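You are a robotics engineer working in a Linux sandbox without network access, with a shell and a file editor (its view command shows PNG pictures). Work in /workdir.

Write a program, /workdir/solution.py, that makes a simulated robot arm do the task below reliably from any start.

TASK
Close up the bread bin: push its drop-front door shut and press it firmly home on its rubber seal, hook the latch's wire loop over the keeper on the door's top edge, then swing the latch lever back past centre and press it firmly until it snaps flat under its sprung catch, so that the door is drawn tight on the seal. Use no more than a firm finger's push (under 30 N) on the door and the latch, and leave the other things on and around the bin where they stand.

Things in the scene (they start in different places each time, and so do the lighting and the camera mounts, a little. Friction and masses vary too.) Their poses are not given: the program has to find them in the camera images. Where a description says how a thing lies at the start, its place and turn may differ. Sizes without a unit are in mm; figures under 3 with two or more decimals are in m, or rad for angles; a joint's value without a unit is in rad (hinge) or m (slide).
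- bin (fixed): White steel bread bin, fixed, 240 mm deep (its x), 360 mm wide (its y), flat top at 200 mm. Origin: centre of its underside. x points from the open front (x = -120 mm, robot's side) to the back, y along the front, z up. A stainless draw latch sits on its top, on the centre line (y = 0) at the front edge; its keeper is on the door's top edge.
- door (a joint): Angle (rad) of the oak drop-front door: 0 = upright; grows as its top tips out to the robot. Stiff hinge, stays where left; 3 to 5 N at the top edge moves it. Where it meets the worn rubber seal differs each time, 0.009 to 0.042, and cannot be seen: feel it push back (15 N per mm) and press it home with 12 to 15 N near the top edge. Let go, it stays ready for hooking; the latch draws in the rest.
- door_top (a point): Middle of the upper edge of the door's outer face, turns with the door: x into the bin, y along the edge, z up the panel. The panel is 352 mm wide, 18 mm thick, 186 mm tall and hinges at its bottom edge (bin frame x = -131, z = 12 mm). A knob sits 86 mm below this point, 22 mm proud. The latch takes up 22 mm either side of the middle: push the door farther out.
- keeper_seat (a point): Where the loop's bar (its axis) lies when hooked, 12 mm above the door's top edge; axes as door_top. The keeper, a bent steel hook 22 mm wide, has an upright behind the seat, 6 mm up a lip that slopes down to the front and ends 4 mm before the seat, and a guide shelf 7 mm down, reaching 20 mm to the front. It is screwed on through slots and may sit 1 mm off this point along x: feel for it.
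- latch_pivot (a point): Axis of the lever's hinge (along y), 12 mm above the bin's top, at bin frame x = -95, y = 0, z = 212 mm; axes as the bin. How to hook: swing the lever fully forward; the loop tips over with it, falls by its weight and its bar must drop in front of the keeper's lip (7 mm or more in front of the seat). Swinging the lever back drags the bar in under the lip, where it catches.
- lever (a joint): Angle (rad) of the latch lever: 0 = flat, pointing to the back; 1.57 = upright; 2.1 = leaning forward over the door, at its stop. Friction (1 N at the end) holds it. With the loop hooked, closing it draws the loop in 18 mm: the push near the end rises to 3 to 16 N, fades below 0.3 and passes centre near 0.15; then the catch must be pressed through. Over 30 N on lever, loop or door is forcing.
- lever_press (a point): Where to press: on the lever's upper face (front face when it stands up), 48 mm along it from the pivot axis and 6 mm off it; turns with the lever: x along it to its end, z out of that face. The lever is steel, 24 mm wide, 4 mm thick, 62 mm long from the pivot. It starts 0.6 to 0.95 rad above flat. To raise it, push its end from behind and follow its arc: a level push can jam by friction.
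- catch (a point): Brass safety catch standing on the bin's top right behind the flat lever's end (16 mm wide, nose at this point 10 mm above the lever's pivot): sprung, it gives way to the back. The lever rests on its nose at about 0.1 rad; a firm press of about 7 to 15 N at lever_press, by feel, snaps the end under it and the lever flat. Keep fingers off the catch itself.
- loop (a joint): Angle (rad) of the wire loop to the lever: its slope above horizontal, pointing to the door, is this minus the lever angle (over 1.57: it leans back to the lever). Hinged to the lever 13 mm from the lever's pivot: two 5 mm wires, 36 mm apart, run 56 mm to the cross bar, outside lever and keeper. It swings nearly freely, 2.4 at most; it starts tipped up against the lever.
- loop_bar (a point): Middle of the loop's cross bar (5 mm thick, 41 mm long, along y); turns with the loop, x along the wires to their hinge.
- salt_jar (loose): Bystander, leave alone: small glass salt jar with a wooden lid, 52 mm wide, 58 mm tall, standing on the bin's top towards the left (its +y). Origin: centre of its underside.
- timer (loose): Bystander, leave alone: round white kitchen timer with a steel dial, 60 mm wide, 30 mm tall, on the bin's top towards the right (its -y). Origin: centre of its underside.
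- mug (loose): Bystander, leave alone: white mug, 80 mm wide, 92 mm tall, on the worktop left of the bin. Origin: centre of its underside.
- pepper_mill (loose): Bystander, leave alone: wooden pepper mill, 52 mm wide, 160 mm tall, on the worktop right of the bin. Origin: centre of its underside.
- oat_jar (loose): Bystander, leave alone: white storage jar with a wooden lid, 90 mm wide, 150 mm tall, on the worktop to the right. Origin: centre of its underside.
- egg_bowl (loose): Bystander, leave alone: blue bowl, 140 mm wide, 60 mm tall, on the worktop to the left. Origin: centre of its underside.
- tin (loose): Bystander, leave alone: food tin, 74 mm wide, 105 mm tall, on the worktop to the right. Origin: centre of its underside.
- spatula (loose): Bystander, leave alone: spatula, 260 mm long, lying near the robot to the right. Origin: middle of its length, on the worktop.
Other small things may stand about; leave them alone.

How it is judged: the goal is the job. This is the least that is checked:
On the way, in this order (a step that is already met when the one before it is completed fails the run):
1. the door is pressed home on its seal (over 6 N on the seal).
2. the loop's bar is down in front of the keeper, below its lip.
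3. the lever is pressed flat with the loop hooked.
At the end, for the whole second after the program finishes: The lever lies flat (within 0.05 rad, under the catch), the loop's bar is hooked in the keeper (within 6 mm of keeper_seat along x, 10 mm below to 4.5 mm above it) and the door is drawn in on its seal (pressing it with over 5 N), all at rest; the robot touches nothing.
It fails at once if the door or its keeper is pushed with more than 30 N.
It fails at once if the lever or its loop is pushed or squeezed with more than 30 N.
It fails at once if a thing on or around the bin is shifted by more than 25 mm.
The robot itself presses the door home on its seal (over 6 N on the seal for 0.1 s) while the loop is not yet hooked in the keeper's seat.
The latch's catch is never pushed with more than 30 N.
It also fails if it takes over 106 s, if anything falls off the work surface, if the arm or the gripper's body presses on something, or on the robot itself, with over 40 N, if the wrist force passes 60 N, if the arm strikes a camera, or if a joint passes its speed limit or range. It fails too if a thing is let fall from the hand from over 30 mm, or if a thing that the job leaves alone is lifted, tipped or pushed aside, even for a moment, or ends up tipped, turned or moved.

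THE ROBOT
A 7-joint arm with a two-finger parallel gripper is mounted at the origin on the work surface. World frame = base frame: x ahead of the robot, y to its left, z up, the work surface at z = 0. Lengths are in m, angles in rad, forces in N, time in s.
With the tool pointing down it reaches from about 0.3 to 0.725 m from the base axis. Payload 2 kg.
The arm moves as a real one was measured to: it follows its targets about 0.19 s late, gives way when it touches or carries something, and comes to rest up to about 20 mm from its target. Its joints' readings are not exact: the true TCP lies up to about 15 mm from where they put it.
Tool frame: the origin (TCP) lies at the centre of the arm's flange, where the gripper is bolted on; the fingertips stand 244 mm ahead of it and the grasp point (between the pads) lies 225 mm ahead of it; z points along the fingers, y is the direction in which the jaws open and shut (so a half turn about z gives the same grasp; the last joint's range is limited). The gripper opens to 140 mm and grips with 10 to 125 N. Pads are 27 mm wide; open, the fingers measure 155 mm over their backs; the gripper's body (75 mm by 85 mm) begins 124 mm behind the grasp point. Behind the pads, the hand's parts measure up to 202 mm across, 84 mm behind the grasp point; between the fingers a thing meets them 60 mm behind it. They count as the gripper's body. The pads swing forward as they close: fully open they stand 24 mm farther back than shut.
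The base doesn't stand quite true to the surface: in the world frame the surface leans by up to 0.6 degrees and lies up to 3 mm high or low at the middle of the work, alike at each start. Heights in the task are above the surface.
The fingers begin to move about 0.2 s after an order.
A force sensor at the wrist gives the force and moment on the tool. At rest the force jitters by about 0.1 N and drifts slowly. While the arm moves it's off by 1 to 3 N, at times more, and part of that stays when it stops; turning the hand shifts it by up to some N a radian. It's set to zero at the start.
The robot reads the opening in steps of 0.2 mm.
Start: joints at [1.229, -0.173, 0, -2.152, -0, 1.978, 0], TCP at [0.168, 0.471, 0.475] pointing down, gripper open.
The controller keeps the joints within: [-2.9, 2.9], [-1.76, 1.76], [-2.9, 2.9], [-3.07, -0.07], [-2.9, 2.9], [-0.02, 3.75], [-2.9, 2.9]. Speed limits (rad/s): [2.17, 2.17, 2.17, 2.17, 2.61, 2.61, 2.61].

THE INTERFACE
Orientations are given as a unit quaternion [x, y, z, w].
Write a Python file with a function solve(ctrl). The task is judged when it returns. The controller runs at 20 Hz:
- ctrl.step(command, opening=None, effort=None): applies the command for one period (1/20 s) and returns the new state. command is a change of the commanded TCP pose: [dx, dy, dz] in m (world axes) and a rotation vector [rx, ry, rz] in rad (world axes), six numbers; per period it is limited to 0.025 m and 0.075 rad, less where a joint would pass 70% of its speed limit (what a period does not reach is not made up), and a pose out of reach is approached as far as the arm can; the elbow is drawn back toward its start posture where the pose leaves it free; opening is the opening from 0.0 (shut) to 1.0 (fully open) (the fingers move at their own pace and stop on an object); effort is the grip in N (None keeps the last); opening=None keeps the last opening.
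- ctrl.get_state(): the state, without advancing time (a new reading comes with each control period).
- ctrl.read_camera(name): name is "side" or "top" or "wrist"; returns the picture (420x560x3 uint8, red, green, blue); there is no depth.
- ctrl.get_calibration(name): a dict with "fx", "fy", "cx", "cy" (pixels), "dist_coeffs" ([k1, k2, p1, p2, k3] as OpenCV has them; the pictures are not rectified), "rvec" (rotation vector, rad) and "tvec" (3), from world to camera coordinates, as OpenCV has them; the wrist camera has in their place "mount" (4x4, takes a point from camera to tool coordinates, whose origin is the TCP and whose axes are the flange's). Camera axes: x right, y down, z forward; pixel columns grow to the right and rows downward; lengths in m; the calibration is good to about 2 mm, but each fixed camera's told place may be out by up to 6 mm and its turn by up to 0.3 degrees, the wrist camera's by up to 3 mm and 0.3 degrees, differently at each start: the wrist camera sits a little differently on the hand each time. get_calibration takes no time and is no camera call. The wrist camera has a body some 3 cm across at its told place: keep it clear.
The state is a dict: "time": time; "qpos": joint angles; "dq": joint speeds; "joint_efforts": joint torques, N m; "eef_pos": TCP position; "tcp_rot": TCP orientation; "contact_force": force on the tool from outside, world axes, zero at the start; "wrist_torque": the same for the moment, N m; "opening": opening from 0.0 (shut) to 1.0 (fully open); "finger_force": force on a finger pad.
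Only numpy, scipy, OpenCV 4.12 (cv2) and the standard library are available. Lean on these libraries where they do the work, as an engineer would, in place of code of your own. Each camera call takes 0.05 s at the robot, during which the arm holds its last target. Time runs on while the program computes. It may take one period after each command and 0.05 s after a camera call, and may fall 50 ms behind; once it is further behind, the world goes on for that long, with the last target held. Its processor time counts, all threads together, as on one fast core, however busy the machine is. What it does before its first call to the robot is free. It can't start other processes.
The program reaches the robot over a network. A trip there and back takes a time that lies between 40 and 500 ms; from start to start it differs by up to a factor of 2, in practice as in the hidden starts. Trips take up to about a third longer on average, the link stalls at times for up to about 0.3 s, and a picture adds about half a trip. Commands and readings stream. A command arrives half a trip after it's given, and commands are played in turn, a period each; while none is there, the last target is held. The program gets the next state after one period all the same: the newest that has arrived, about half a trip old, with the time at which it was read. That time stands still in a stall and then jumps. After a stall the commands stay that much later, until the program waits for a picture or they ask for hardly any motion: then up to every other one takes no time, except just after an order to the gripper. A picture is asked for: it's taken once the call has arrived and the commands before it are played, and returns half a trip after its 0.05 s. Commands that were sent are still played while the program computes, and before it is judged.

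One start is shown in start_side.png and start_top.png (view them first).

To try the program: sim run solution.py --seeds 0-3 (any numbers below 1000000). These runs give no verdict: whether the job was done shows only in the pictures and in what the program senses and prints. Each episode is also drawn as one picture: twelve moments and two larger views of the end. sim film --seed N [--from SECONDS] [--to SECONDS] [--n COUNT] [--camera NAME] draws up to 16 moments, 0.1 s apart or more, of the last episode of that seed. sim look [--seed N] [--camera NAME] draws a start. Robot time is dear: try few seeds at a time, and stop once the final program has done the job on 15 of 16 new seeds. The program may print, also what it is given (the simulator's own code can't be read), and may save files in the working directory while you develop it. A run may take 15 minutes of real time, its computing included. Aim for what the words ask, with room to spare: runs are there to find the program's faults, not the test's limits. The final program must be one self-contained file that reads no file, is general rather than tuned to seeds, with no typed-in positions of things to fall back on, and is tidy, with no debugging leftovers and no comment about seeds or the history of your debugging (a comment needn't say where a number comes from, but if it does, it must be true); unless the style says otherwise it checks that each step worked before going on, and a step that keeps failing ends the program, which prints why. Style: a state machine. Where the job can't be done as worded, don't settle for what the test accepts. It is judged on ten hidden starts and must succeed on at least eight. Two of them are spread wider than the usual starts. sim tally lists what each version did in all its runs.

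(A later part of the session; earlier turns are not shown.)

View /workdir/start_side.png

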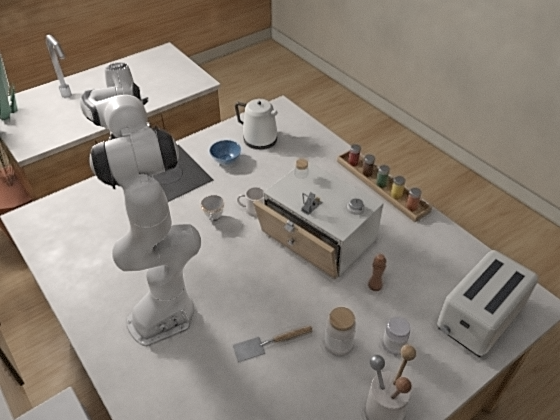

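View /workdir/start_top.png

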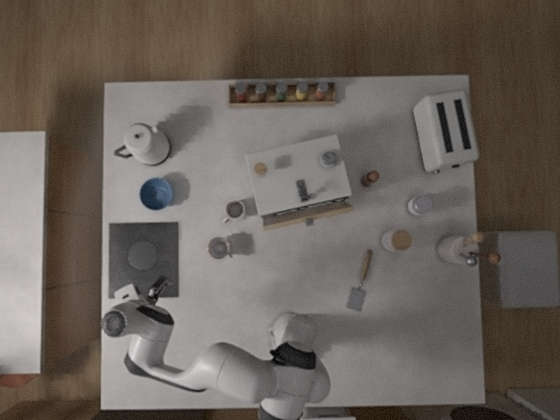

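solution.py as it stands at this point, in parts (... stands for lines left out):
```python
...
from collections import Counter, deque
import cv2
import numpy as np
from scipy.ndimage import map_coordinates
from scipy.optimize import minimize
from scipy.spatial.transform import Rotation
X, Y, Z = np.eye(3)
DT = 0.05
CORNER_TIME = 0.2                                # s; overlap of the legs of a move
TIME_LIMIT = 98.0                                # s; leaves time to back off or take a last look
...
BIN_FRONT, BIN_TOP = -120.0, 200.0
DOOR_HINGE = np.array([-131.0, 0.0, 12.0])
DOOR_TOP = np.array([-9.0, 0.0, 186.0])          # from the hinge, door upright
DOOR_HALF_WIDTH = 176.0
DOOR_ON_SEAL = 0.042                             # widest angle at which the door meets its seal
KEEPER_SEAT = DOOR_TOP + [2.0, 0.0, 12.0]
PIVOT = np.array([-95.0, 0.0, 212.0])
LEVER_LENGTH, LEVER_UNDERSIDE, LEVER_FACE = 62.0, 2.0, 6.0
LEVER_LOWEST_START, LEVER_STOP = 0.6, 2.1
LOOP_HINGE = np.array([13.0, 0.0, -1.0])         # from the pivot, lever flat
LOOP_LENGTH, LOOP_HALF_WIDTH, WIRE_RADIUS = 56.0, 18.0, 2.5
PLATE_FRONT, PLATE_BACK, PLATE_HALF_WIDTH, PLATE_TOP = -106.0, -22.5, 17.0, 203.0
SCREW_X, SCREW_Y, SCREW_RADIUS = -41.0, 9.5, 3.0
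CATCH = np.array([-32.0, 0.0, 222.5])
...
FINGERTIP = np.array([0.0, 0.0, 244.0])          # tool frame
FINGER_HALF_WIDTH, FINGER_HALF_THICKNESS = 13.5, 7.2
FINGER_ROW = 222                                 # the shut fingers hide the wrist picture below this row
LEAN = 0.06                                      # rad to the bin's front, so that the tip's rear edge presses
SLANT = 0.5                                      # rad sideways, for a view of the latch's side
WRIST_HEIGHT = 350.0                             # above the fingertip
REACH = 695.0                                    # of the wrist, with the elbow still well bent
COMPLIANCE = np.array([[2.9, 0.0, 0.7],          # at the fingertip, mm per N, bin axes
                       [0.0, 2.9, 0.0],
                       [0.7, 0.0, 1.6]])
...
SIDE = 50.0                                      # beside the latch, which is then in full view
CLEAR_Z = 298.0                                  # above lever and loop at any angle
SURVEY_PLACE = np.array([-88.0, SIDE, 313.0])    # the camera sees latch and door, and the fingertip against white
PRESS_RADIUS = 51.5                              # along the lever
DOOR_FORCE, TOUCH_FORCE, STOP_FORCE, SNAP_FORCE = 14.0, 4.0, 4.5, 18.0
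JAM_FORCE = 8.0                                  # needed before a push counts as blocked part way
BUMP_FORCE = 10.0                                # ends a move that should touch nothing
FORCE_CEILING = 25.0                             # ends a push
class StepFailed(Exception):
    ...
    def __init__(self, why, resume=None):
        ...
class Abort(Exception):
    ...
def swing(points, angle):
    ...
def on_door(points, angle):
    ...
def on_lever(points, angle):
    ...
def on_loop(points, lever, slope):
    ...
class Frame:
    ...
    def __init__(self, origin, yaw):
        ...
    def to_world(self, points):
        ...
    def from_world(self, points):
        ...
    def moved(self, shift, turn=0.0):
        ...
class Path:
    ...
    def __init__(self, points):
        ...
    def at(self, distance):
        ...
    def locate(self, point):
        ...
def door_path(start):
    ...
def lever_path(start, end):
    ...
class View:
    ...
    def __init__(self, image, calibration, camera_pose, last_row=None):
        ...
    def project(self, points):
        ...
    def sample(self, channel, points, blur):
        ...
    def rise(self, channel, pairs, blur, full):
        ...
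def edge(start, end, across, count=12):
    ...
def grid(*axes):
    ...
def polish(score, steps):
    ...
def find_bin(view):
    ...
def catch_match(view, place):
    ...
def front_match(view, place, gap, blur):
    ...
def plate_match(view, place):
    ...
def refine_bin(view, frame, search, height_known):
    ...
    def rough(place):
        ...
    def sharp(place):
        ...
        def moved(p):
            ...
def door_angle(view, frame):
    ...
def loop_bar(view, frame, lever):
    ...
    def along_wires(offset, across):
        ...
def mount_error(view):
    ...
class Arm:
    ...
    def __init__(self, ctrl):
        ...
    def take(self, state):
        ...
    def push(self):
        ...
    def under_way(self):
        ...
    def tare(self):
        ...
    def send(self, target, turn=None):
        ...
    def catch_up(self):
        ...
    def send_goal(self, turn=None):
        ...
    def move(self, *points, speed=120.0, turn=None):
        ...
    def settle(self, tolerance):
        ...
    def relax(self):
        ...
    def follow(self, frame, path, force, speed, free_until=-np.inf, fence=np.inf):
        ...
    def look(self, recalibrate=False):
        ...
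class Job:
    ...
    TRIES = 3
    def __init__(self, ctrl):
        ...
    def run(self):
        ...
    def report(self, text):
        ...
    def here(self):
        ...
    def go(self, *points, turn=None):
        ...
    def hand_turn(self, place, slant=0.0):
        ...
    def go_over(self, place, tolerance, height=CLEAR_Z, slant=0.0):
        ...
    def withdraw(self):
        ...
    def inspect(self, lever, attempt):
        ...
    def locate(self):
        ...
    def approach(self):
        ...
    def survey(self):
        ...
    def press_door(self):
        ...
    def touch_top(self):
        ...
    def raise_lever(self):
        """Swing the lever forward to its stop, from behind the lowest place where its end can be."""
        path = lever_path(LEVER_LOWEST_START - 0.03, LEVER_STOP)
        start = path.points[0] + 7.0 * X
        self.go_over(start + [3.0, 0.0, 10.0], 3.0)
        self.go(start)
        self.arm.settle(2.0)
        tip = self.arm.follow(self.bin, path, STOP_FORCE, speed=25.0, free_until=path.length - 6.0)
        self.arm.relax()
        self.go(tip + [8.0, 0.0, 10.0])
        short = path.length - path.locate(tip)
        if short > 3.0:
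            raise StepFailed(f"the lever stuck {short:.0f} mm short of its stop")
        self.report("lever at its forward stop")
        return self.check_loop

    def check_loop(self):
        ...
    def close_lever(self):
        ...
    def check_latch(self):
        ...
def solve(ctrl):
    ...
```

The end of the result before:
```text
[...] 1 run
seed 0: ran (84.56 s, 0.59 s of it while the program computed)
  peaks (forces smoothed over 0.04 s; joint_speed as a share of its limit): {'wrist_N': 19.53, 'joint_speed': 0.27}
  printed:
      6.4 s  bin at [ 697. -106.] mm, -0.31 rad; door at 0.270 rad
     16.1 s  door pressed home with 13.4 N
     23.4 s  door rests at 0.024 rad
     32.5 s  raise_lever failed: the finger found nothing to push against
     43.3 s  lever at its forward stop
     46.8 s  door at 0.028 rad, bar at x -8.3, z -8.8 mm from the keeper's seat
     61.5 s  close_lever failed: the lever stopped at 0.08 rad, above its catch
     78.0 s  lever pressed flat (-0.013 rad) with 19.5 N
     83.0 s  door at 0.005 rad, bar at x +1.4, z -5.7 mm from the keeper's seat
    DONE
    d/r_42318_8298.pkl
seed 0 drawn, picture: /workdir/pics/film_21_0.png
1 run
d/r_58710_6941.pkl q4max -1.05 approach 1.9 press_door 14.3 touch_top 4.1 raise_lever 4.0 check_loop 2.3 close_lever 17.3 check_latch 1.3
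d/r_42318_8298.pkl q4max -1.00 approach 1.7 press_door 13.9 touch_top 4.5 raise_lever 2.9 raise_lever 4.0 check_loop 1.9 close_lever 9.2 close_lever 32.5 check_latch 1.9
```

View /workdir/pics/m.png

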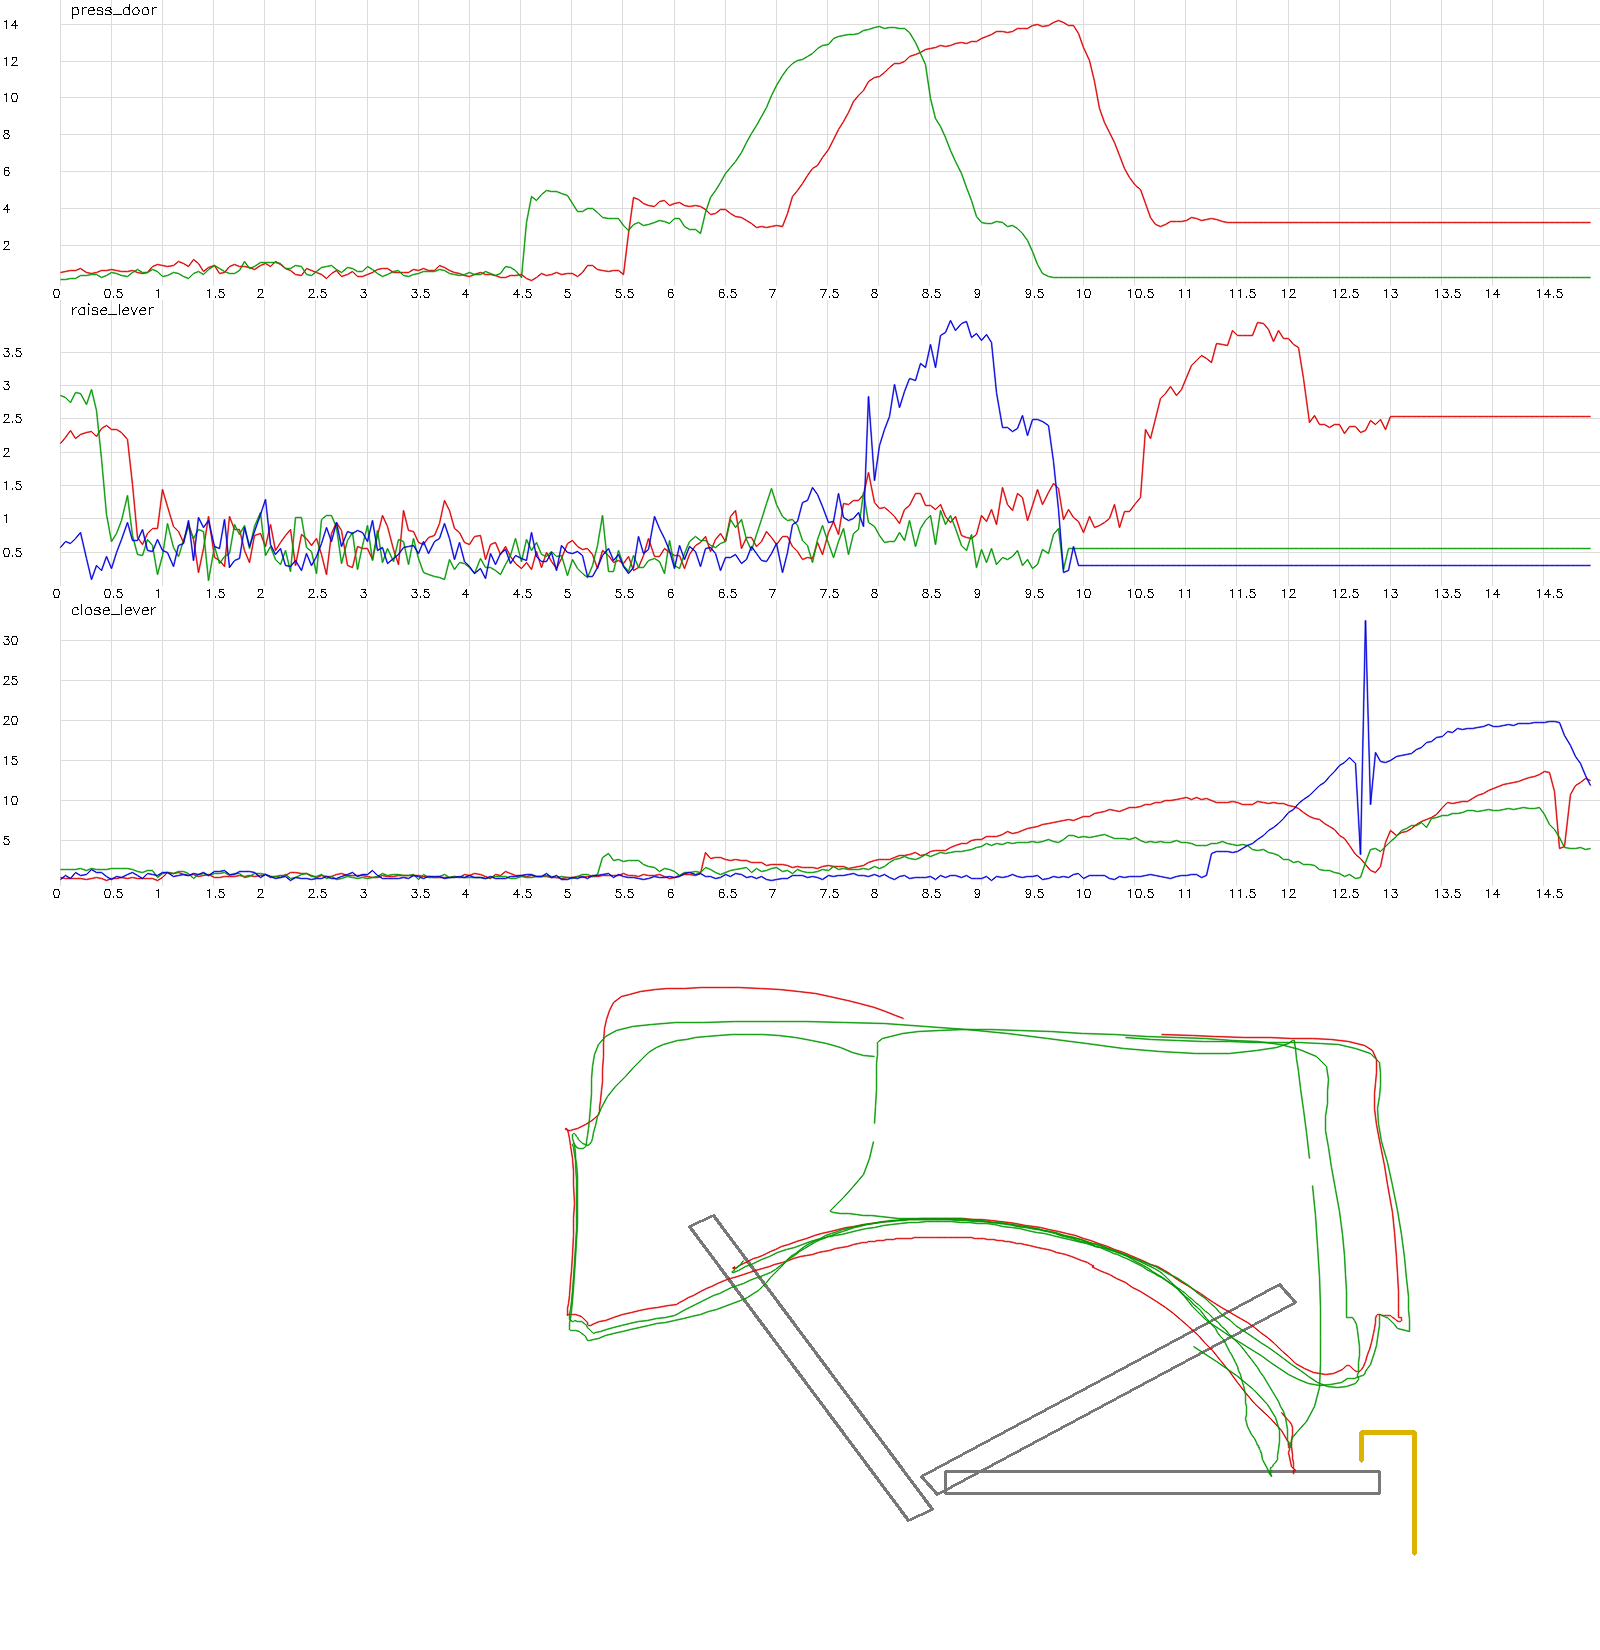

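```bash
cd /workdir; sed -i 's/self.go_over(start + \[3.0, 0.0, 10.0\], 3.0)/self.go_over(start + [6.0, 0.0, 10.0], 3.0)/' solution.py; cat solution.py
```

```text
"""Close the bread bin's door and fasten its draw latch.

The shut gripper serves as one finger, its flat side facing the bin, so that the wrist camera
sees door, latch and fingertip together from the side. Lengths are in mm, forces in N.
"""
from collections import Counter, deque

import cv2
import numpy as np
from scipy.ndimage import map_coordinates
from scipy.optimize import minimize
from scipy.spatial.transform import Rotation

X, Y, Z = np.eye(3)
DT = 0.05
CORNER_TIME = 0.2                                # s; overlap of the legs of a move
TIME_LIMIT = 98.0                                # s; leaves time to back off or take a last look

# The bin and its latch, in the bin's frame.
BIN_FRONT, BIN_TOP = -120.0, 200.0
DOOR_HINGE = np.array([-131.0, 0.0, 12.0])
DOOR_TOP = np.array([-9.0, 0.0, 186.0])          # from the hinge, door upright
DOOR_HALF_WIDTH = 176.0
DOOR_ON_SEAL = 0.042                             # widest angle at which the door meets its seal
KEEPER_SEAT = DOOR_TOP + [2.0, 0.0, 12.0]
PIVOT = np.array([-95.0, 0.0, 212.0])
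LEVER_LENGTH, LEVER_UNDERSIDE, LEVER_FACE = 62.0, 2.0, 6.0
LEVER_LOWEST_START, LEVER_STOP = 0.6, 2.1
LOOP_HINGE = np.array([13.0, 0.0, -1.0])         # from the pivot, lever flat
LOOP_LENGTH, LOOP_HALF_WIDTH, WIRE_RADIUS = 56.0, 18.0, 2.5
PLATE_FRONT, PLATE_BACK, PLATE_HALF_WIDTH, PLATE_TOP = -106.0, -22.5, 17.0, 203.0
SCREW_X, SCREW_Y, SCREW_RADIUS = -41.0, 9.5, 3.0
CATCH = np.array([-32.0, 0.0, 222.5])

# The finger and the arm.
FINGERTIP = np.array([0.0, 0.0, 244.0])          # tool frame
FINGER_HALF_WIDTH, FINGER_HALF_THICKNESS = 13.5, 7.2
FINGER_ROW = 222                                 # the shut fingers hide the wrist picture below this row
LEAN = 0.06                                      # rad to the bin's front, so that the tip's rear edge presses
SLANT = 0.5                                      # rad sideways, for a view of the latch's side
WRIST_HEIGHT = 350.0                             # above the fingertip
REACH = 695.0                                    # of the wrist, with the elbow still well bent
COMPLIANCE = np.array([[2.9, 0.0, 0.7],          # at the fingertip, mm per N, bin axes
                       [0.0, 2.9, 0.0],
                       [0.7, 0.0, 1.6]])

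# Where and how hard the fingertip works.
SIDE = 50.0                                      # beside the latch, which is then in full view
CLEAR_Z = 298.0                                  # above lever and loop at any angle
SURVEY_PLACE = np.array([-88.0, SIDE, 313.0])    # the camera sees latch and door, and the fingertip against white
PRESS_RADIUS = 51.5                              # along the lever
DOOR_FORCE, TOUCH_FORCE, STOP_FORCE, SNAP_FORCE = 14.0, 4.0, 4.5, 18.0
JAM_FORCE = 8.0                                  # needed before a push counts as blocked part way
BUMP_FORCE = 10.0                                # ends a move that should touch nothing
FORCE_CEILING = 25.0                             # ends a push


class StepFailed(Exception):
    """A step did not work. It is tried again, or the job resumes at an earlier state."""

    def __init__(self, why, resume=None):
        super().__init__(why)
        self.resume = resume


class Abort(Exception):
    """There is no safe way to go on."""


# ---------------------------------------------------------------- geometry

def swing(points, angle):
    """Turn points about the y axis so that +x rises. The arguments broadcast."""
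    x, y, z = np.moveaxis(np.asarray(points, float), -1, 0)
    c, s = np.cos(angle), np.sin(angle)
    return np.stack(np.broadcast_arrays(x * c - z * s, y, x * s + z * c), -1)


def on_door(points, angle):
    return DOOR_HINGE + swing(points, angle)


def on_lever(points, angle):
    return PIVOT + swing(points, angle)


def on_loop(points, lever, slope):
    """Points from the loop's hinge, the bar towards -x; slope is the wires' rise to the bar."""
    return on_lever(LOOP_HINGE, lever) + swing(points, -slope)


class Frame:
    """A level frame in the world."""

    def __init__(self, origin, yaw):
        self.origin, self.yaw = np.array(origin, float), yaw
        self.axes = Rotation.from_euler("z", yaw).as_matrix()

    def to_world(self, points):
        return self.origin + points @ self.axes.T

    def from_world(self, points):
        return (points - self.origin) @ self.axes

    def moved(self, shift, turn=0.0):
        """This frame shifted along its own axes and turned about the latch."""
        turned = Frame(np.zeros(3), self.yaw + turn)
        return Frame(self.to_world(PIVOT + shift) - turned.to_world(PIVOT), turned.yaw)


class Path:
    """A polyline for the fingertip, measured along its length and going straight on past its ends."""

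    def __init__(self, points):
        self.points = np.asarray(points)
        steps = np.diff(self.points, axis=0)
        lengths = np.linalg.norm(steps, axis=1)
        self.tangents = steps / lengths[:, None]
        self.marks = np.r_[0.0, np.cumsum(lengths)]
        self.length = self.marks[-1]

    def at(self, distance):
        i = np.clip(np.searchsorted(self.marks, distance) - 1, 0, len(self.tangents) - 1)
        return self.points[i] + (distance - self.marks[i]) * self.tangents[i], self.tangents[i]

    def locate(self, point):
        i = np.argmin(np.linalg.norm(self.points[:-1] - point, axis=1))
        return self.marks[i] + (point - self.points[i]) @ self.tangents[i]


def door_path(start):
    """The finger's flat side carries the door's top edge shut."""
    edge = on_door(DOOR_TOP, np.linspace(start, 0.0, 60))
    return Path(edge + [-FINGER_HALF_THICKNESS, SIDE, -16.0])


def lever_path(start, end):
    """The finger carries the lever round: by its end while that leans towards the finger, then by its face."""
    angles = np.linspace(start, end, 120)
    way = np.sign(end - start)
    face = LEVER_UNDERSIDE if way > 0 else LEVER_FACE
    by_end = on_lever([LEVER_LENGTH, 0.0, face], angles) - (LEVER_LENGTH - PRESS_RADIUS) * Z
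    by_face = on_lever([PRESS_RADIUS, 0.0, face], angles)
    contact = np.where((way * (angles - np.pi / 2) < 0)[:, None], by_end, by_face)
    return Path(contact + way * FINGER_HALF_THICKNESS * X)


# ---------------------------------------------------------------- vision

class View:
    """A picture and the pose of its camera; points are given in the frame that pose refers to."""

    def __init__(self, image, calibration, camera_pose, last_row=None):
        self.calibration, self.camera_pose = calibration, camera_pose
        self.last_row = last_row or image.shape[0] - 1
        rgb = image.astype(np.float32) + 8.0
        red, _, blue = np.moveaxis(np.log(rgb / np.median(rgb[60:220:4, 120:440:4], axis=(0, 1))), -1, 0)
        self.channels = {"light": blue, "warm": red - blue}
        self.blurred = {}

    def project(self, points):
        cal = self.calibration
        local = (points - self.camera_pose[:3, 3]) @ self.camera_pose[:3, :3]
        uv = local[..., :2] / local[..., 2:]
        uv = uv * (1 + cal["dist_coeffs"][0] * np.sum(uv ** 2, -1, keepdims=True))
        return uv * [cal["fx"], cal["fy"]] + [cal["cx"], cal["cy"]]

    def sample(self, channel, points, blur):
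        """The channel's values at the points; NaN where they are out of sight."""
        if (channel, blur) not in self.blurred:
            smooth = cv2.GaussianBlur(self.channels[channel].astype(np.float32), (0, 0), blur)
            self.blurred[channel, blur] = smooth[:self.last_row + 1]
        u, v = np.moveaxis(self.project(points), -1, 0)
        return map_coordinates(self.blurred[channel, blur], [v, u], order=1, cval=np.nan, prefilter=False)

    def rise(self, channel, pairs, blur, full):
        """How the channel rises from the first to the second point of each pair, -1 to 1."""
        values = self.sample(channel, pairs, blur)
        return np.nan_to_num(np.tanh((values[..., 1] - values[..., 0]) / full))


def edge(start, end, across, count=12):
    """Pairs of points straddling an edge, shape (count, 2, 3)."""
    return np.linspace(start, end, count)[:, None] + np.array([-1.0, 1.0])[:, None] * across


def grid(*axes):
    return np.stack(np.meshgrid(*axes, indexing="ij"), -1).reshape(-1, len(axes))


def polish(score, steps):
    """Climb from zero to the nearest peak of score; returns its place and height."""
    simplex = np.vstack([np.zeros(len(steps)), np.eye(len(steps))])
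    best = minimize(lambda p: -score(p * steps), simplex[0], method="Nelder-Mead",
                    options={"initial_simplex": simplex, "xatol": 0.03, "fatol": 1e-3, "maxfev": 250})
    return best.x * steps, -best.fun


def find_bin(view):
    """The bin's rough frame from overhead: a wooden strip as wide as the door, the latch behind it."""
    cell, reach = 4.0, 55
    xs, ys = np.arange(200.0, 1000.0, cell), np.arange(-560.0, 560.0, cell)
    plan = grid(xs, ys, [190.0])
    wood = np.clip(np.nan_to_num(view.sample("warm", plan, 0.6)), 0.0, 0.4).reshape(len(xs), len(ys))
    span = np.arange(-reach, reach + 1) * cell
    best = (-np.inf, None)
    for yaw in np.arange(-0.8, 0.81, 0.03):
        x, y, _ = Frame(np.zeros(3), yaw).from_world(grid(span, span, [0.0])).T
        strip, within = (x > 0) & (x < 18), np.abs(y) < DOOR_HALF_WIDTH
        ahead = within & (x > -26) & (x < -4)
        beyond = strip & (np.abs(y) > DOOR_HALF_WIDTH + 4) & (np.abs(y) < DOOR_HALF_WIDTH + 36)
        behind = (np.abs(y) < 90) & (x > 125) & (x < 180)
        kernel = sum(weight * mask / mask.sum() for weight, mask in
                     ((1.0, strip & within), (-0.8, ahead), (-0.3, beyond), (-0.8, behind)))
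        match = cv2.filter2D(wood, -1, kernel.reshape(len(span), -1), borderType=cv2.BORDER_CONSTANT)
        match[xs > 780.0] = 0.0                  # out of the arm's reach
        i, j = np.unravel_index(np.argmax(match), match.shape)
        if match[i, j] > best[0]:
            best = (match[i, j], Frame([xs[i], ys[j], 0.0], yaw))
    if best[0] < 0.1:
        raise StepFailed("no door in the overhead picture")

    front = edge([BIN_FRONT - 4, -160, BIN_TOP], [BIN_FRONT - 4, 160, BIN_TOP], 7 * X, 24)
    latch = np.vstack([edge([-95, side * 18, 215], [-35, side * 18, 215], side * 14 * Y) for side in (-1, 1)])
    frames = [best[1].moved(depth * X) for depth in np.arange(135.0, 275.0, 2.0)]
    return max(frames, key=lambda frame: view.rise("light", frame.to_world(front), 0.6, 0.8).mean()
               + view.rise("light", frame.to_world(latch), 0.6, 0.4).mean())


def catch_match(view, place):
    """How well a brass-coloured patch lies where `place` puts the catch, up to 1."""
    inner = CATCH + np.array([[0, -4, 0], [0, 4, 0], [0, -4, 0], [0, 4, 0], [0, -5, 0], [0, 5, 0]])
    outward = np.array([[7, 0, 0], [7, 0, 0], [-7, 0, 0], [-7, 0, 0], [0, -7, 0], [0, 7, 0]])
    return view.rise("warm", place(np.stack([inner + outward, inner], 1)), 2.0, 0.8).mean(-1)


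def front_match(view, place, gap, blur):
    """How well the white top ends where `place` puts the bin's front edge, up to 1."""
    front = np.vstack([edge([BIN_FRONT, a, BIN_TOP], [BIN_FRONT, b, BIN_TOP], gap * X)
                       for a, b in ((-80, -24), (24, 60))])
    return view.rise("light", place(front), blur, 0.6).mean(-1)


def plate_match(view, place):
    """How well a dark rim and two black screws lie where `place` puts the latch's base plate, up to 1."""
    z, half, gap = PLATE_TOP, PLATE_HALF_WIDTH, 0.5
    rim = np.vstack([edge([PLATE_BACK, -14, z], [PLATE_BACK, 14, z], gap * X),
                     edge([PLATE_FRONT, -14, z], [PLATE_FRONT, 14, z], -gap * X, 6),
                     edge([PLATE_BACK - 2, -half, BIN_TOP], [PLATE_BACK - 55, -half, BIN_TOP], -gap * Y),
                     edge([PLATE_BACK - 2, half, z], [PLATE_BACK - 25, half, z], gap * Y, 8)])
    turns = np.linspace(0.0, 2 * np.pi, 10, endpoint=False)
    spokes = np.stack([np.cos(turns), np.sin(turns), 0 * turns], 1)[:, None]
    ring = spokes * (SCREW_RADIUS + np.array([[-0.9], [0.9]]))
    screws = np.vstack([ring + [SCREW_X, side * SCREW_Y, z + 0.5] for side in (-1, 1)])
    return (view.rise("light", place(rim), 0.7, 0.25).mean(-1) + view.rise("light", place(screws), 0.7, 0.5).mean(-1)) / 2


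def refine_bin(view, frame, search, height_known):
    """The bin's frame from a wrist picture, looking up to `search` around the given one."""
    def rough(place):
        return catch_match(view, place) + 0.5 * front_match(view, place, 2.0, 2.0)

    def sharp(place):
        return (catch_match(view, place) + front_match(view, place, 0.8, 0.7) + 2 * plate_match(view, place)) / 4

    for match, reach, depth, count in ((rough, search, 12.0, int(search) + 1), (sharp, 3.0, 4.0, 13)):
        span = np.linspace(-reach, reach, count)
        shifts = grid(span, span, [0.0] if height_known else [-depth, 0.0, depth])
        start = frame.moved(shifts[np.argmax(match(lambda p: frame.to_world(p + shifts[:, None, None])))])

        def moved(p):
            return start.moved(np.r_[p[:2], p[3:].sum()], p[2])

        steps = np.array([1.0, 1.0, 0.015] + ([] if height_known else [4.0]))
        change, quality = polish(lambda p: match(moved(p).to_world), steps)
        frame = moved(change)
    if quality < 0.25:
        raise StepFailed(f"the latch is not clear in the wrist picture (match {quality:.2f})")
    return frame


def door_angle(view, frame):
    """The door's angle, from where its top edge ends against the worktop."""
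    angles = np.arange(-0.03, 0.75, 0.001)
    rim = np.vstack([edge(DOOR_TOP + a * Y, DOOR_TOP + b * Y, 2.0 * X) for a, b in ((-70, -24), (24, 50))])
    match = view.rise("warm", frame.to_world(on_door(rim, angles[:, None, None])), 1.5, 0.5).mean(-1)
    if match.max() < 0.08:
        raise StepFailed("the door's edge is not clear in the wrist picture")
    return angles[np.argmax(match)]


def loop_bar(view, frame, lever):
    """Where the loop's bar lies, from the run of the wires: their outlines and the wood that they hide."""
    slopes, drifts = grid(np.arange(-0.5, 0.6, 0.01), np.arange(-3.0, 3.1, 0.5)).T[..., None, None]

    def along_wires(offset, across):
        pairs = np.vstack([edge([-3, side * LOOP_HALF_WIDTH + offset, 0],
                                [-LOOP_LENGTH, side * LOOP_HALF_WIDTH + offset, 0], across * Y, count)
                           for side, count in ((-1, 24), (1, 12))])
        return frame.to_world(on_loop(pairs, lever, slopes) + drifts[..., None] * Y)

    match = sum(np.abs(view.rise("light", along_wires(side * WIRE_RADIUS, 0.7), 0.7, 0.25)).mean(-1)
                + 2 * view.rise("warm", along_wires(side * WIRE_RADIUS, side * WIRE_RADIUS), 1.0, 0.25).mean(-1)
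                for side in (-1, 1))
    return on_loop(-LOOP_LENGTH * X, lever, slopes.flat[np.argmax(match)])


def mount_error(view):
    """How far off its told place the wrist camera sits, from the shut fingertip's outline (tool frame)."""
    corner = FINGERTIP - FINGER_HALF_WIDTH * X
< truncated lines 311-359 >
...or as long as the link stalls."""
        turn = self.target_turn if turn is None else turn
        shift = target - turn.apply(FINGERTIP) - self.target + self.target_turn.apply(FINGERTIP)
        state = self.ctrl.step(np.r_[shift / 1000, (turn * self.target_turn.inv()).as_rotvec()], 0.0)
        self.target, self.target_turn = target, turn
        self.sent.append(target)
        for _ in range(20):
            if state["time"] > self.time:
                break
            state = self.ctrl.step(np.zeros(6), 0.0)
        self.take(state)

    def catch_up(self):
        """Hold until the readings show the last command."""
        for _ in range(self.lag):
            self.send(self.target)

    def send_goal(self, turn=None):
        """One period of a move that should touch nothing."""
        self.send(self.goal + self.trim, turn)
        if np.linalg.norm(self.push) > BUMP_FORCE:
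            self.relax()
            raise StepFailed("the finger met something on its way")

    def move(self, *points, speed=120.0, turn=None):
        """Glide through the points, turning the hand on the second leg; returns the lag seen in each period."""
        start, first_turn = self.goal, self.target_turn
        legs = np.diff(np.vstack([start, *points]), axis=0)
        lengths = np.linalg.norm(legs, axis=1)
        second = min(1, len(legs) - 1)
        swivel = np.zeros(3) if turn is None else (turn * first_turn.inv()).as_rotvec()
        durations = np.where(lengths < 1.0, CORNER_TIME + DT, 0.55 + lengths / speed)
        durations[second] = max(durations[second], 0.55 + np.linalg.norm(swivel) / 0.55)
        begins = np.r_[0.0, np.cumsum(durations - CORNER_TIME)[:-1]]
        lags = []
        for time in np.arange(DT, begins[-1] + durations[-1] + DT, DT):
            shares = (1 - np.cos(np.pi * np.clip((time - begins) / durations, 0.0, 1.0))) / 2
            self.goal = start + shares @ legs
            self.send_goal(Rotation.from_rotvec(shares[second] * swivel) * first_turn)
            lags.append(np.argmin(np.linalg.norm(np.array(self.sent)[::-1] - self.tip, axis=1)))
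        return lags

    def settle(self, tolerance):
        """Trim the target until the fingertip is at the goal."""
        for period in range(self.lag + 50):
            if period >= self.lag and np.abs(self.goal - self.tip).max() < tolerance:
                return
            self.trim = self.trim + 4.0 * DT * (self.goal - self.tip - self.under_way)
            self.send_goal()
        if np.abs(self.goal - self.tip).max() > tolerance + 3.0:
            raise StepFailed("the fingertip does not reach its place")

    def relax(self):
        """Bring the target back to the fingertip, which takes the load off."""
        self.goal = self.tip
        way = self.goal + self.trim - self.target
        for target in np.linspace(self.target, self.target + way, 2 + int(np.linalg.norm(way) / 3.0))[1:]:
            self.send(target)
        self.catch_up()

    def follow(self, frame, path, force, speed, free_until=-np.inf, fence=np.inf):
        """Push along a path (given in the frame) until it is blocked with `force`; returns where that was.

        Along the path the arm acts as a spring that is wound up slowly enough not to overshoot;
        across it, the target is trimmed to keep the fingertip on the path and free of side load.
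        The speed is kept up while the push is light and the fingertip is short of `free_until`.
        The target never passes x = `fence` but bears down instead, so that the wound-up arm cannot
        spring beyond it when the load fades.
        """
        self.tare()
        travel = path.locate(frame.from_world(self.goal))
        travels = deque([travel] * (self.lag + 1), maxlen=self.lag + 1)
        places = deque(maxlen=8)
        wound, excess, trim = 0.0, 0.0, self.trim @ frame.axes
        while True:
            tip, push = frame.from_world(self.tip), self.push @ frame.axes
            places.append(path.locate(tip))
            point, tangent = path.at(places[-1])
            load, give = push @ tangent, tangent @ COMPLIANCE @ tangent
            wanted = max(force, JAM_FORCE) if places[-1] < free_until else force
            if load > wanted - 0.7 and len(places) == places.maxlen and np.ptp(places) < 0.6:
                return tip
            if np.linalg.norm(push) > FORCE_CEILING or self.time > TIME_LIMIT:
                self.relax()
                raise StepFailed(f"the push was broken off at {np.linalg.norm(push):.0f} N")
            if places[-1] > path.length + 12.0 or wound > give * wanted + 40.0:
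                self.relax()
                raise StepFailed("the finger found nothing to push against")

            pending = travel - travels[0]
            rate = np.clip(2.5 * ((wanted - load) * give - pending), -speed, speed)
            if places[-1] + pending < free_until and load < min(force, JAM_FORCE):
                rate = speed
            travel += rate * DT
            wound += 0.15 * (travels[0] - places[-1] - wound)
            travels.append(travel)
            if excess == 0.0:
                error = point - tip - 1.5 * (push - load * tangent)
                trim += np.clip(error, -8.0, 8.0) * 0.6 / (self.lag + 3)
            aim, heading = path.at(travel - wound)
            bend = COMPLIANCE @ heading
            target = aim + trim + wound * bend / (bend @ heading)
            excess = max(0.0, target[0] - fence)
            self.send(frame.to_world(target - excess * (X + 0.7 * Z)))

    def look(self, recalibrate=False):
        """The wrist camera's view, taken at rest. Recalibrating needs the white top behind the fingertip."""
        tips = deque([self.tip], maxlen=4)
        for _ in range(30):
            self.send(self.target)
            tips.append(self.tip)
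            if len(tips) == tips.maxlen and np.ptp(tips, axis=0).max() < 0.5:
                break
        image = self.ctrl.read_camera("wrist")
        self.send(self.target)
        tool = np.eye(4)
        tool[:3, :3], tool[:3, 3] = self.turn.as_matrix(), self.flange
        if recalibrate:
            self.mount[:3, 3] = 1000 * np.array(self.wrist["mount"])[:3, 3]
            self.mount[:3, 3] += mount_error(View(image, self.wrist, self.mount))
        return View(image, self.wrist, tool @ self.mount, FINGER_ROW)


# ---------------------------------------------------------------- the job

class Job:
    """The state machine: each state does one step, checks it and returns the next state."""

    TRIES = 3

    def __init__(self, ctrl):
        self.ctrl, self.arm = ctrl, Arm(ctrl)
        self.bin = None
        self.door = None
        self.failures = Counter()

    def run(self):
        state = self.locate
        while state is not None:
            name = state.__name__
            if self.arm.time > TIME_LIMIT:
                raise Abort(f"out of time before {name}")
            try:
                state = state()
            except StepFailed as failure:
                self.report(f"{name} failed: {failure}")
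                self.failures[name] += 1
                self.withdraw()
                if self.failures[name] >= self.TRIES:
                    raise Abort(f"{name} keeps failing: {failure}") from None
                state = failure.resume or state

    def report(self, text):
        print(f"{self.arm.time:5.1f} s  {text}")

    # Moves, in the bin's frame.

    def here(self):
        return self.bin.from_world(self.arm.goal)

    def go(self, *points, turn=None):
        self.arm.move(*self.bin.to_world(np.array(points, float)), turn=turn)

    def hand_turn(self, place, slant=0.0):
        """The hand's attitude for work at a place; where that is far off it points away to save reach."""
        wrist = self.bin.to_world(place - WRIST_HEIGHT * np.sin(slant) * Y)
        lean = np.clip((REACH - np.linalg.norm(wrist[:2])) / FINGERTIP[2], -0.3, LEAN)
        return (Rotation.from_euler("ZX", [self.bin.yaw, slant])
                * Rotation.from_euler("YZ", [np.pi + lean, np.pi / 2]))

    def go_over(self, place, tolerance, height=CLEAR_Z, slant=0.0):
        """Up, across and down to a place."""
        height = max(height, self.here()[2], place[2])
        self.go([*self.here()[:2], height], [*place[:2], height], place, turn=self.hand_turn(place, slant))
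        self.arm.settle(tolerance)

    def withdraw(self):
        if self.bin is not None and self.here()[2] < CLEAR_Z:
            try:
                self.go([*self.here()[:2], CLEAR_Z])
            except StepFailed as failure:
                raise Abort(f"cannot withdraw: {failure}") from None

    def inspect(self, lever, attempt):
        """The bar's offset from the keeper's seat, by sight. Each attempt looks from a new place."""
        self.go_over([-105.0 - 10.0 * attempt, 35.0, CLEAR_Z], 6.0, slant=SLANT - 0.07 * attempt)
        view = self.arm.look()
        frame = refine_bin(view, self.bin, search=14.0, height_known=False)
        self.door = door_angle(view, frame)
        behind, _, above = loop_bar(view, frame, lever) - on_door(KEEPER_SEAT, self.door)
        self.report(f"door at {self.door:.3f} rad, bar at x {behind:+.1f}, z {above:+.1f} mm from the keeper's seat")
        return behind, above

    # States.

    def locate(self):
        """Find the bin in the overhead picture."""
        calibration = self.ctrl.get_calibration("top")
        pose = np.eye(4)
        pose[:3, :3] = Rotation.from_rotvec(calibration["rvec"]).as_matrix()
        pose[:3, 3] = 1000 * np.asarray(calibration["tvec"])
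        self.bin = find_bin(View(self.ctrl.read_camera("top"), calibration, np.linalg.inv(pose)))
        return self.approach

    def approach(self):
        """Bring the finger over the bin, timing the arm's lag on the way."""
        arm = self.arm
        over = self.bin.to_world(SURVEY_PLACE)
        lift = np.r_[(0.9 * arm.goal + 0.1 * over)[:2], over[2]]
        lags = arm.move(lift, over, speed=220.0, turn=self.hand_turn(SURVEY_PLACE))
        arm.lag = int(np.clip(np.median(lags[len(lags) // 2:-len(lags) // 5]), 4, 20))
        if arm.opening > 0.05:
            raise StepFailed("the gripper did not shut")
        return self.survey

    def survey(self):
        """Measure the bin's place and the door's angle with the wrist camera."""
        attempt = self.failures["survey"]
        self.go_over(SURVEY_PLACE + attempt * np.array([5.0, -12.0, 15.0]), 6.0)
        view = self.arm.look(recalibrate=True)
        self.bin = refine_bin(view, self.bin, search=36.0, height_known=False)
        self.door = door_angle(view, self.bin)
        self.report(f"bin at {self.bin.origin[:2].round()} mm, {self.bin.yaw:.2f} rad; door at {self.door:.3f} rad")
        return self.press_door

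    def press_door(self):
        """Push the door shut beside the latch and press it home on its seal."""
        path = door_path(self.door + 0.08)
        self.go_over(path.points[0], 4.0)
        tip = self.arm.follow(self.bin, path, DOOR_FORCE, speed=30.0, free_until=path.length - 10.0)
        force = np.linalg.norm(self.arm.push)
        self.arm.relax()
        self.go(tip + [-15.0, 0.0, 5.0])
        angle = (path.points[-1, 0] - tip[0]) / DOOR_TOP[2]
        if angle > DOOR_ON_SEAL + 0.04:
            raise StepFailed(f"the door stopped at {angle:.2f} rad, short of its seal", self.survey)
        self.report(f"door pressed home with {force:.1f} N")
        return self.touch_top

    def touch_top(self):
        """Fix the bin's height by touch and, from there, the latch's place by sight."""
        spot = np.array([-85.0, SIDE, BIN_TOP])
        path = Path(np.linspace(spot + 15.0 * Z, spot, 16))
        self.go_over(path.points[0], 4.0, height=BIN_TOP + 30.0)
        tip = self.arm.follow(self.bin, path, TOUCH_FORCE, speed=15.0)
        view = self.arm.look()
        self.arm.relax()
        if abs(tip[2] - BIN_TOP) > 10.0:
            raise StepFailed("the bin's top is not where it was seen", self.survey)
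        self.bin = refine_bin(view, self.bin.moved((tip[2] - BIN_TOP) * Z), search=10.0, height_known=True)
        self.door = door_angle(view, self.bin)
        if self.door > DOOR_ON_SEAL + 0.025:
            raise StepFailed(f"the door stands open at {self.door:.2f} rad", self.survey)
        self.report(f"door rests at {self.door:.3f} rad")
        return self.raise_lever

    def raise_lever(self):
        """Swing the lever forward to its stop, from behind the lowest place where its end can be."""
        path = lever_path(LEVER_LOWEST_START - 0.03, LEVER_STOP)
        start = path.points[0] + 7.0 * X
        self.go_over(start + [6.0, 0.0, 10.0], 3.0)
        self.go(start)
        self.arm.settle(2.0)
        tip = self.arm.follow(self.bin, path, STOP_FORCE, speed=25.0, free_until=path.length - 6.0)
        self.arm.relax()
        self.go(tip + [8.0, 0.0, 10.0])
        short = path.length - path.locate(tip)
        if short > 3.0:
            raise StepFailed(f"the lever stuck {short:.0f} mm short of its stop")
        self.report("lever at its forward stop")
        return self.check_loop

    def check_loop(self):
        """The bar must have dropped in front of the keeper's lip."""
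        behind, above = self.inspect(LEVER_STOP, self.failures["check_loop"])
        if behind > -4.0 or above > 4.0:
            raise StepFailed("the loop's bar is not down in front of the keeper",
                             self.survey if self.failures["check_loop"] else None)
        return self.close_lever

    def close_lever(self):
        """Swing the lever back past centre and press it through its catch, harder on each attempt."""
        path = lever_path(LEVER_STOP + 0.25, 0.0)
        start = path.points[0] + [-3.0, 0.0, 3.0]
        self.go_over([start[0] - 3.0, 0.0, start[2] + 35.0], 4.0)
        self.go(start)
        self.arm.settle(3.0)
        tip = self.arm.follow(self.bin, path, SNAP_FORCE + 2.0 * self.failures["close_lever"], speed=18.0,
                              fence=path.points[-1, 0] + 3.0)
        force = np.linalg.norm(self.arm.push)
        self.arm.relax()
        angle = (tip[2] - path.points[-1, 2]) / PRESS_RADIUS
        if angle > 0.03:
            raise StepFailed(f"the lever stopped at {angle:.2f} rad, above its catch")
        self.report(f"lever pressed flat ({angle:+.3f} rad) with {force:.1f} N")
        self.go(tip + 12.0 * Z, tip + [-45.0, 0.0, 40.0])
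        return self.check_latch

    def check_latch(self):
        """The bar must lie in the keeper's seat, with the door drawn in."""
        behind, above = self.inspect(0.0, self.failures["check_latch"])
        if abs(behind) > 5.0 or above > 4.0:
            raise StepFailed("the lever is under its catch, but the bar is not in the keeper's seat")
        return None


def solve(ctrl):
    try:
        Job(ctrl).run()
        print("Done: the bin is shut and latched.")
    except Abort as why:
        print(f"Gave up: {why}")
```

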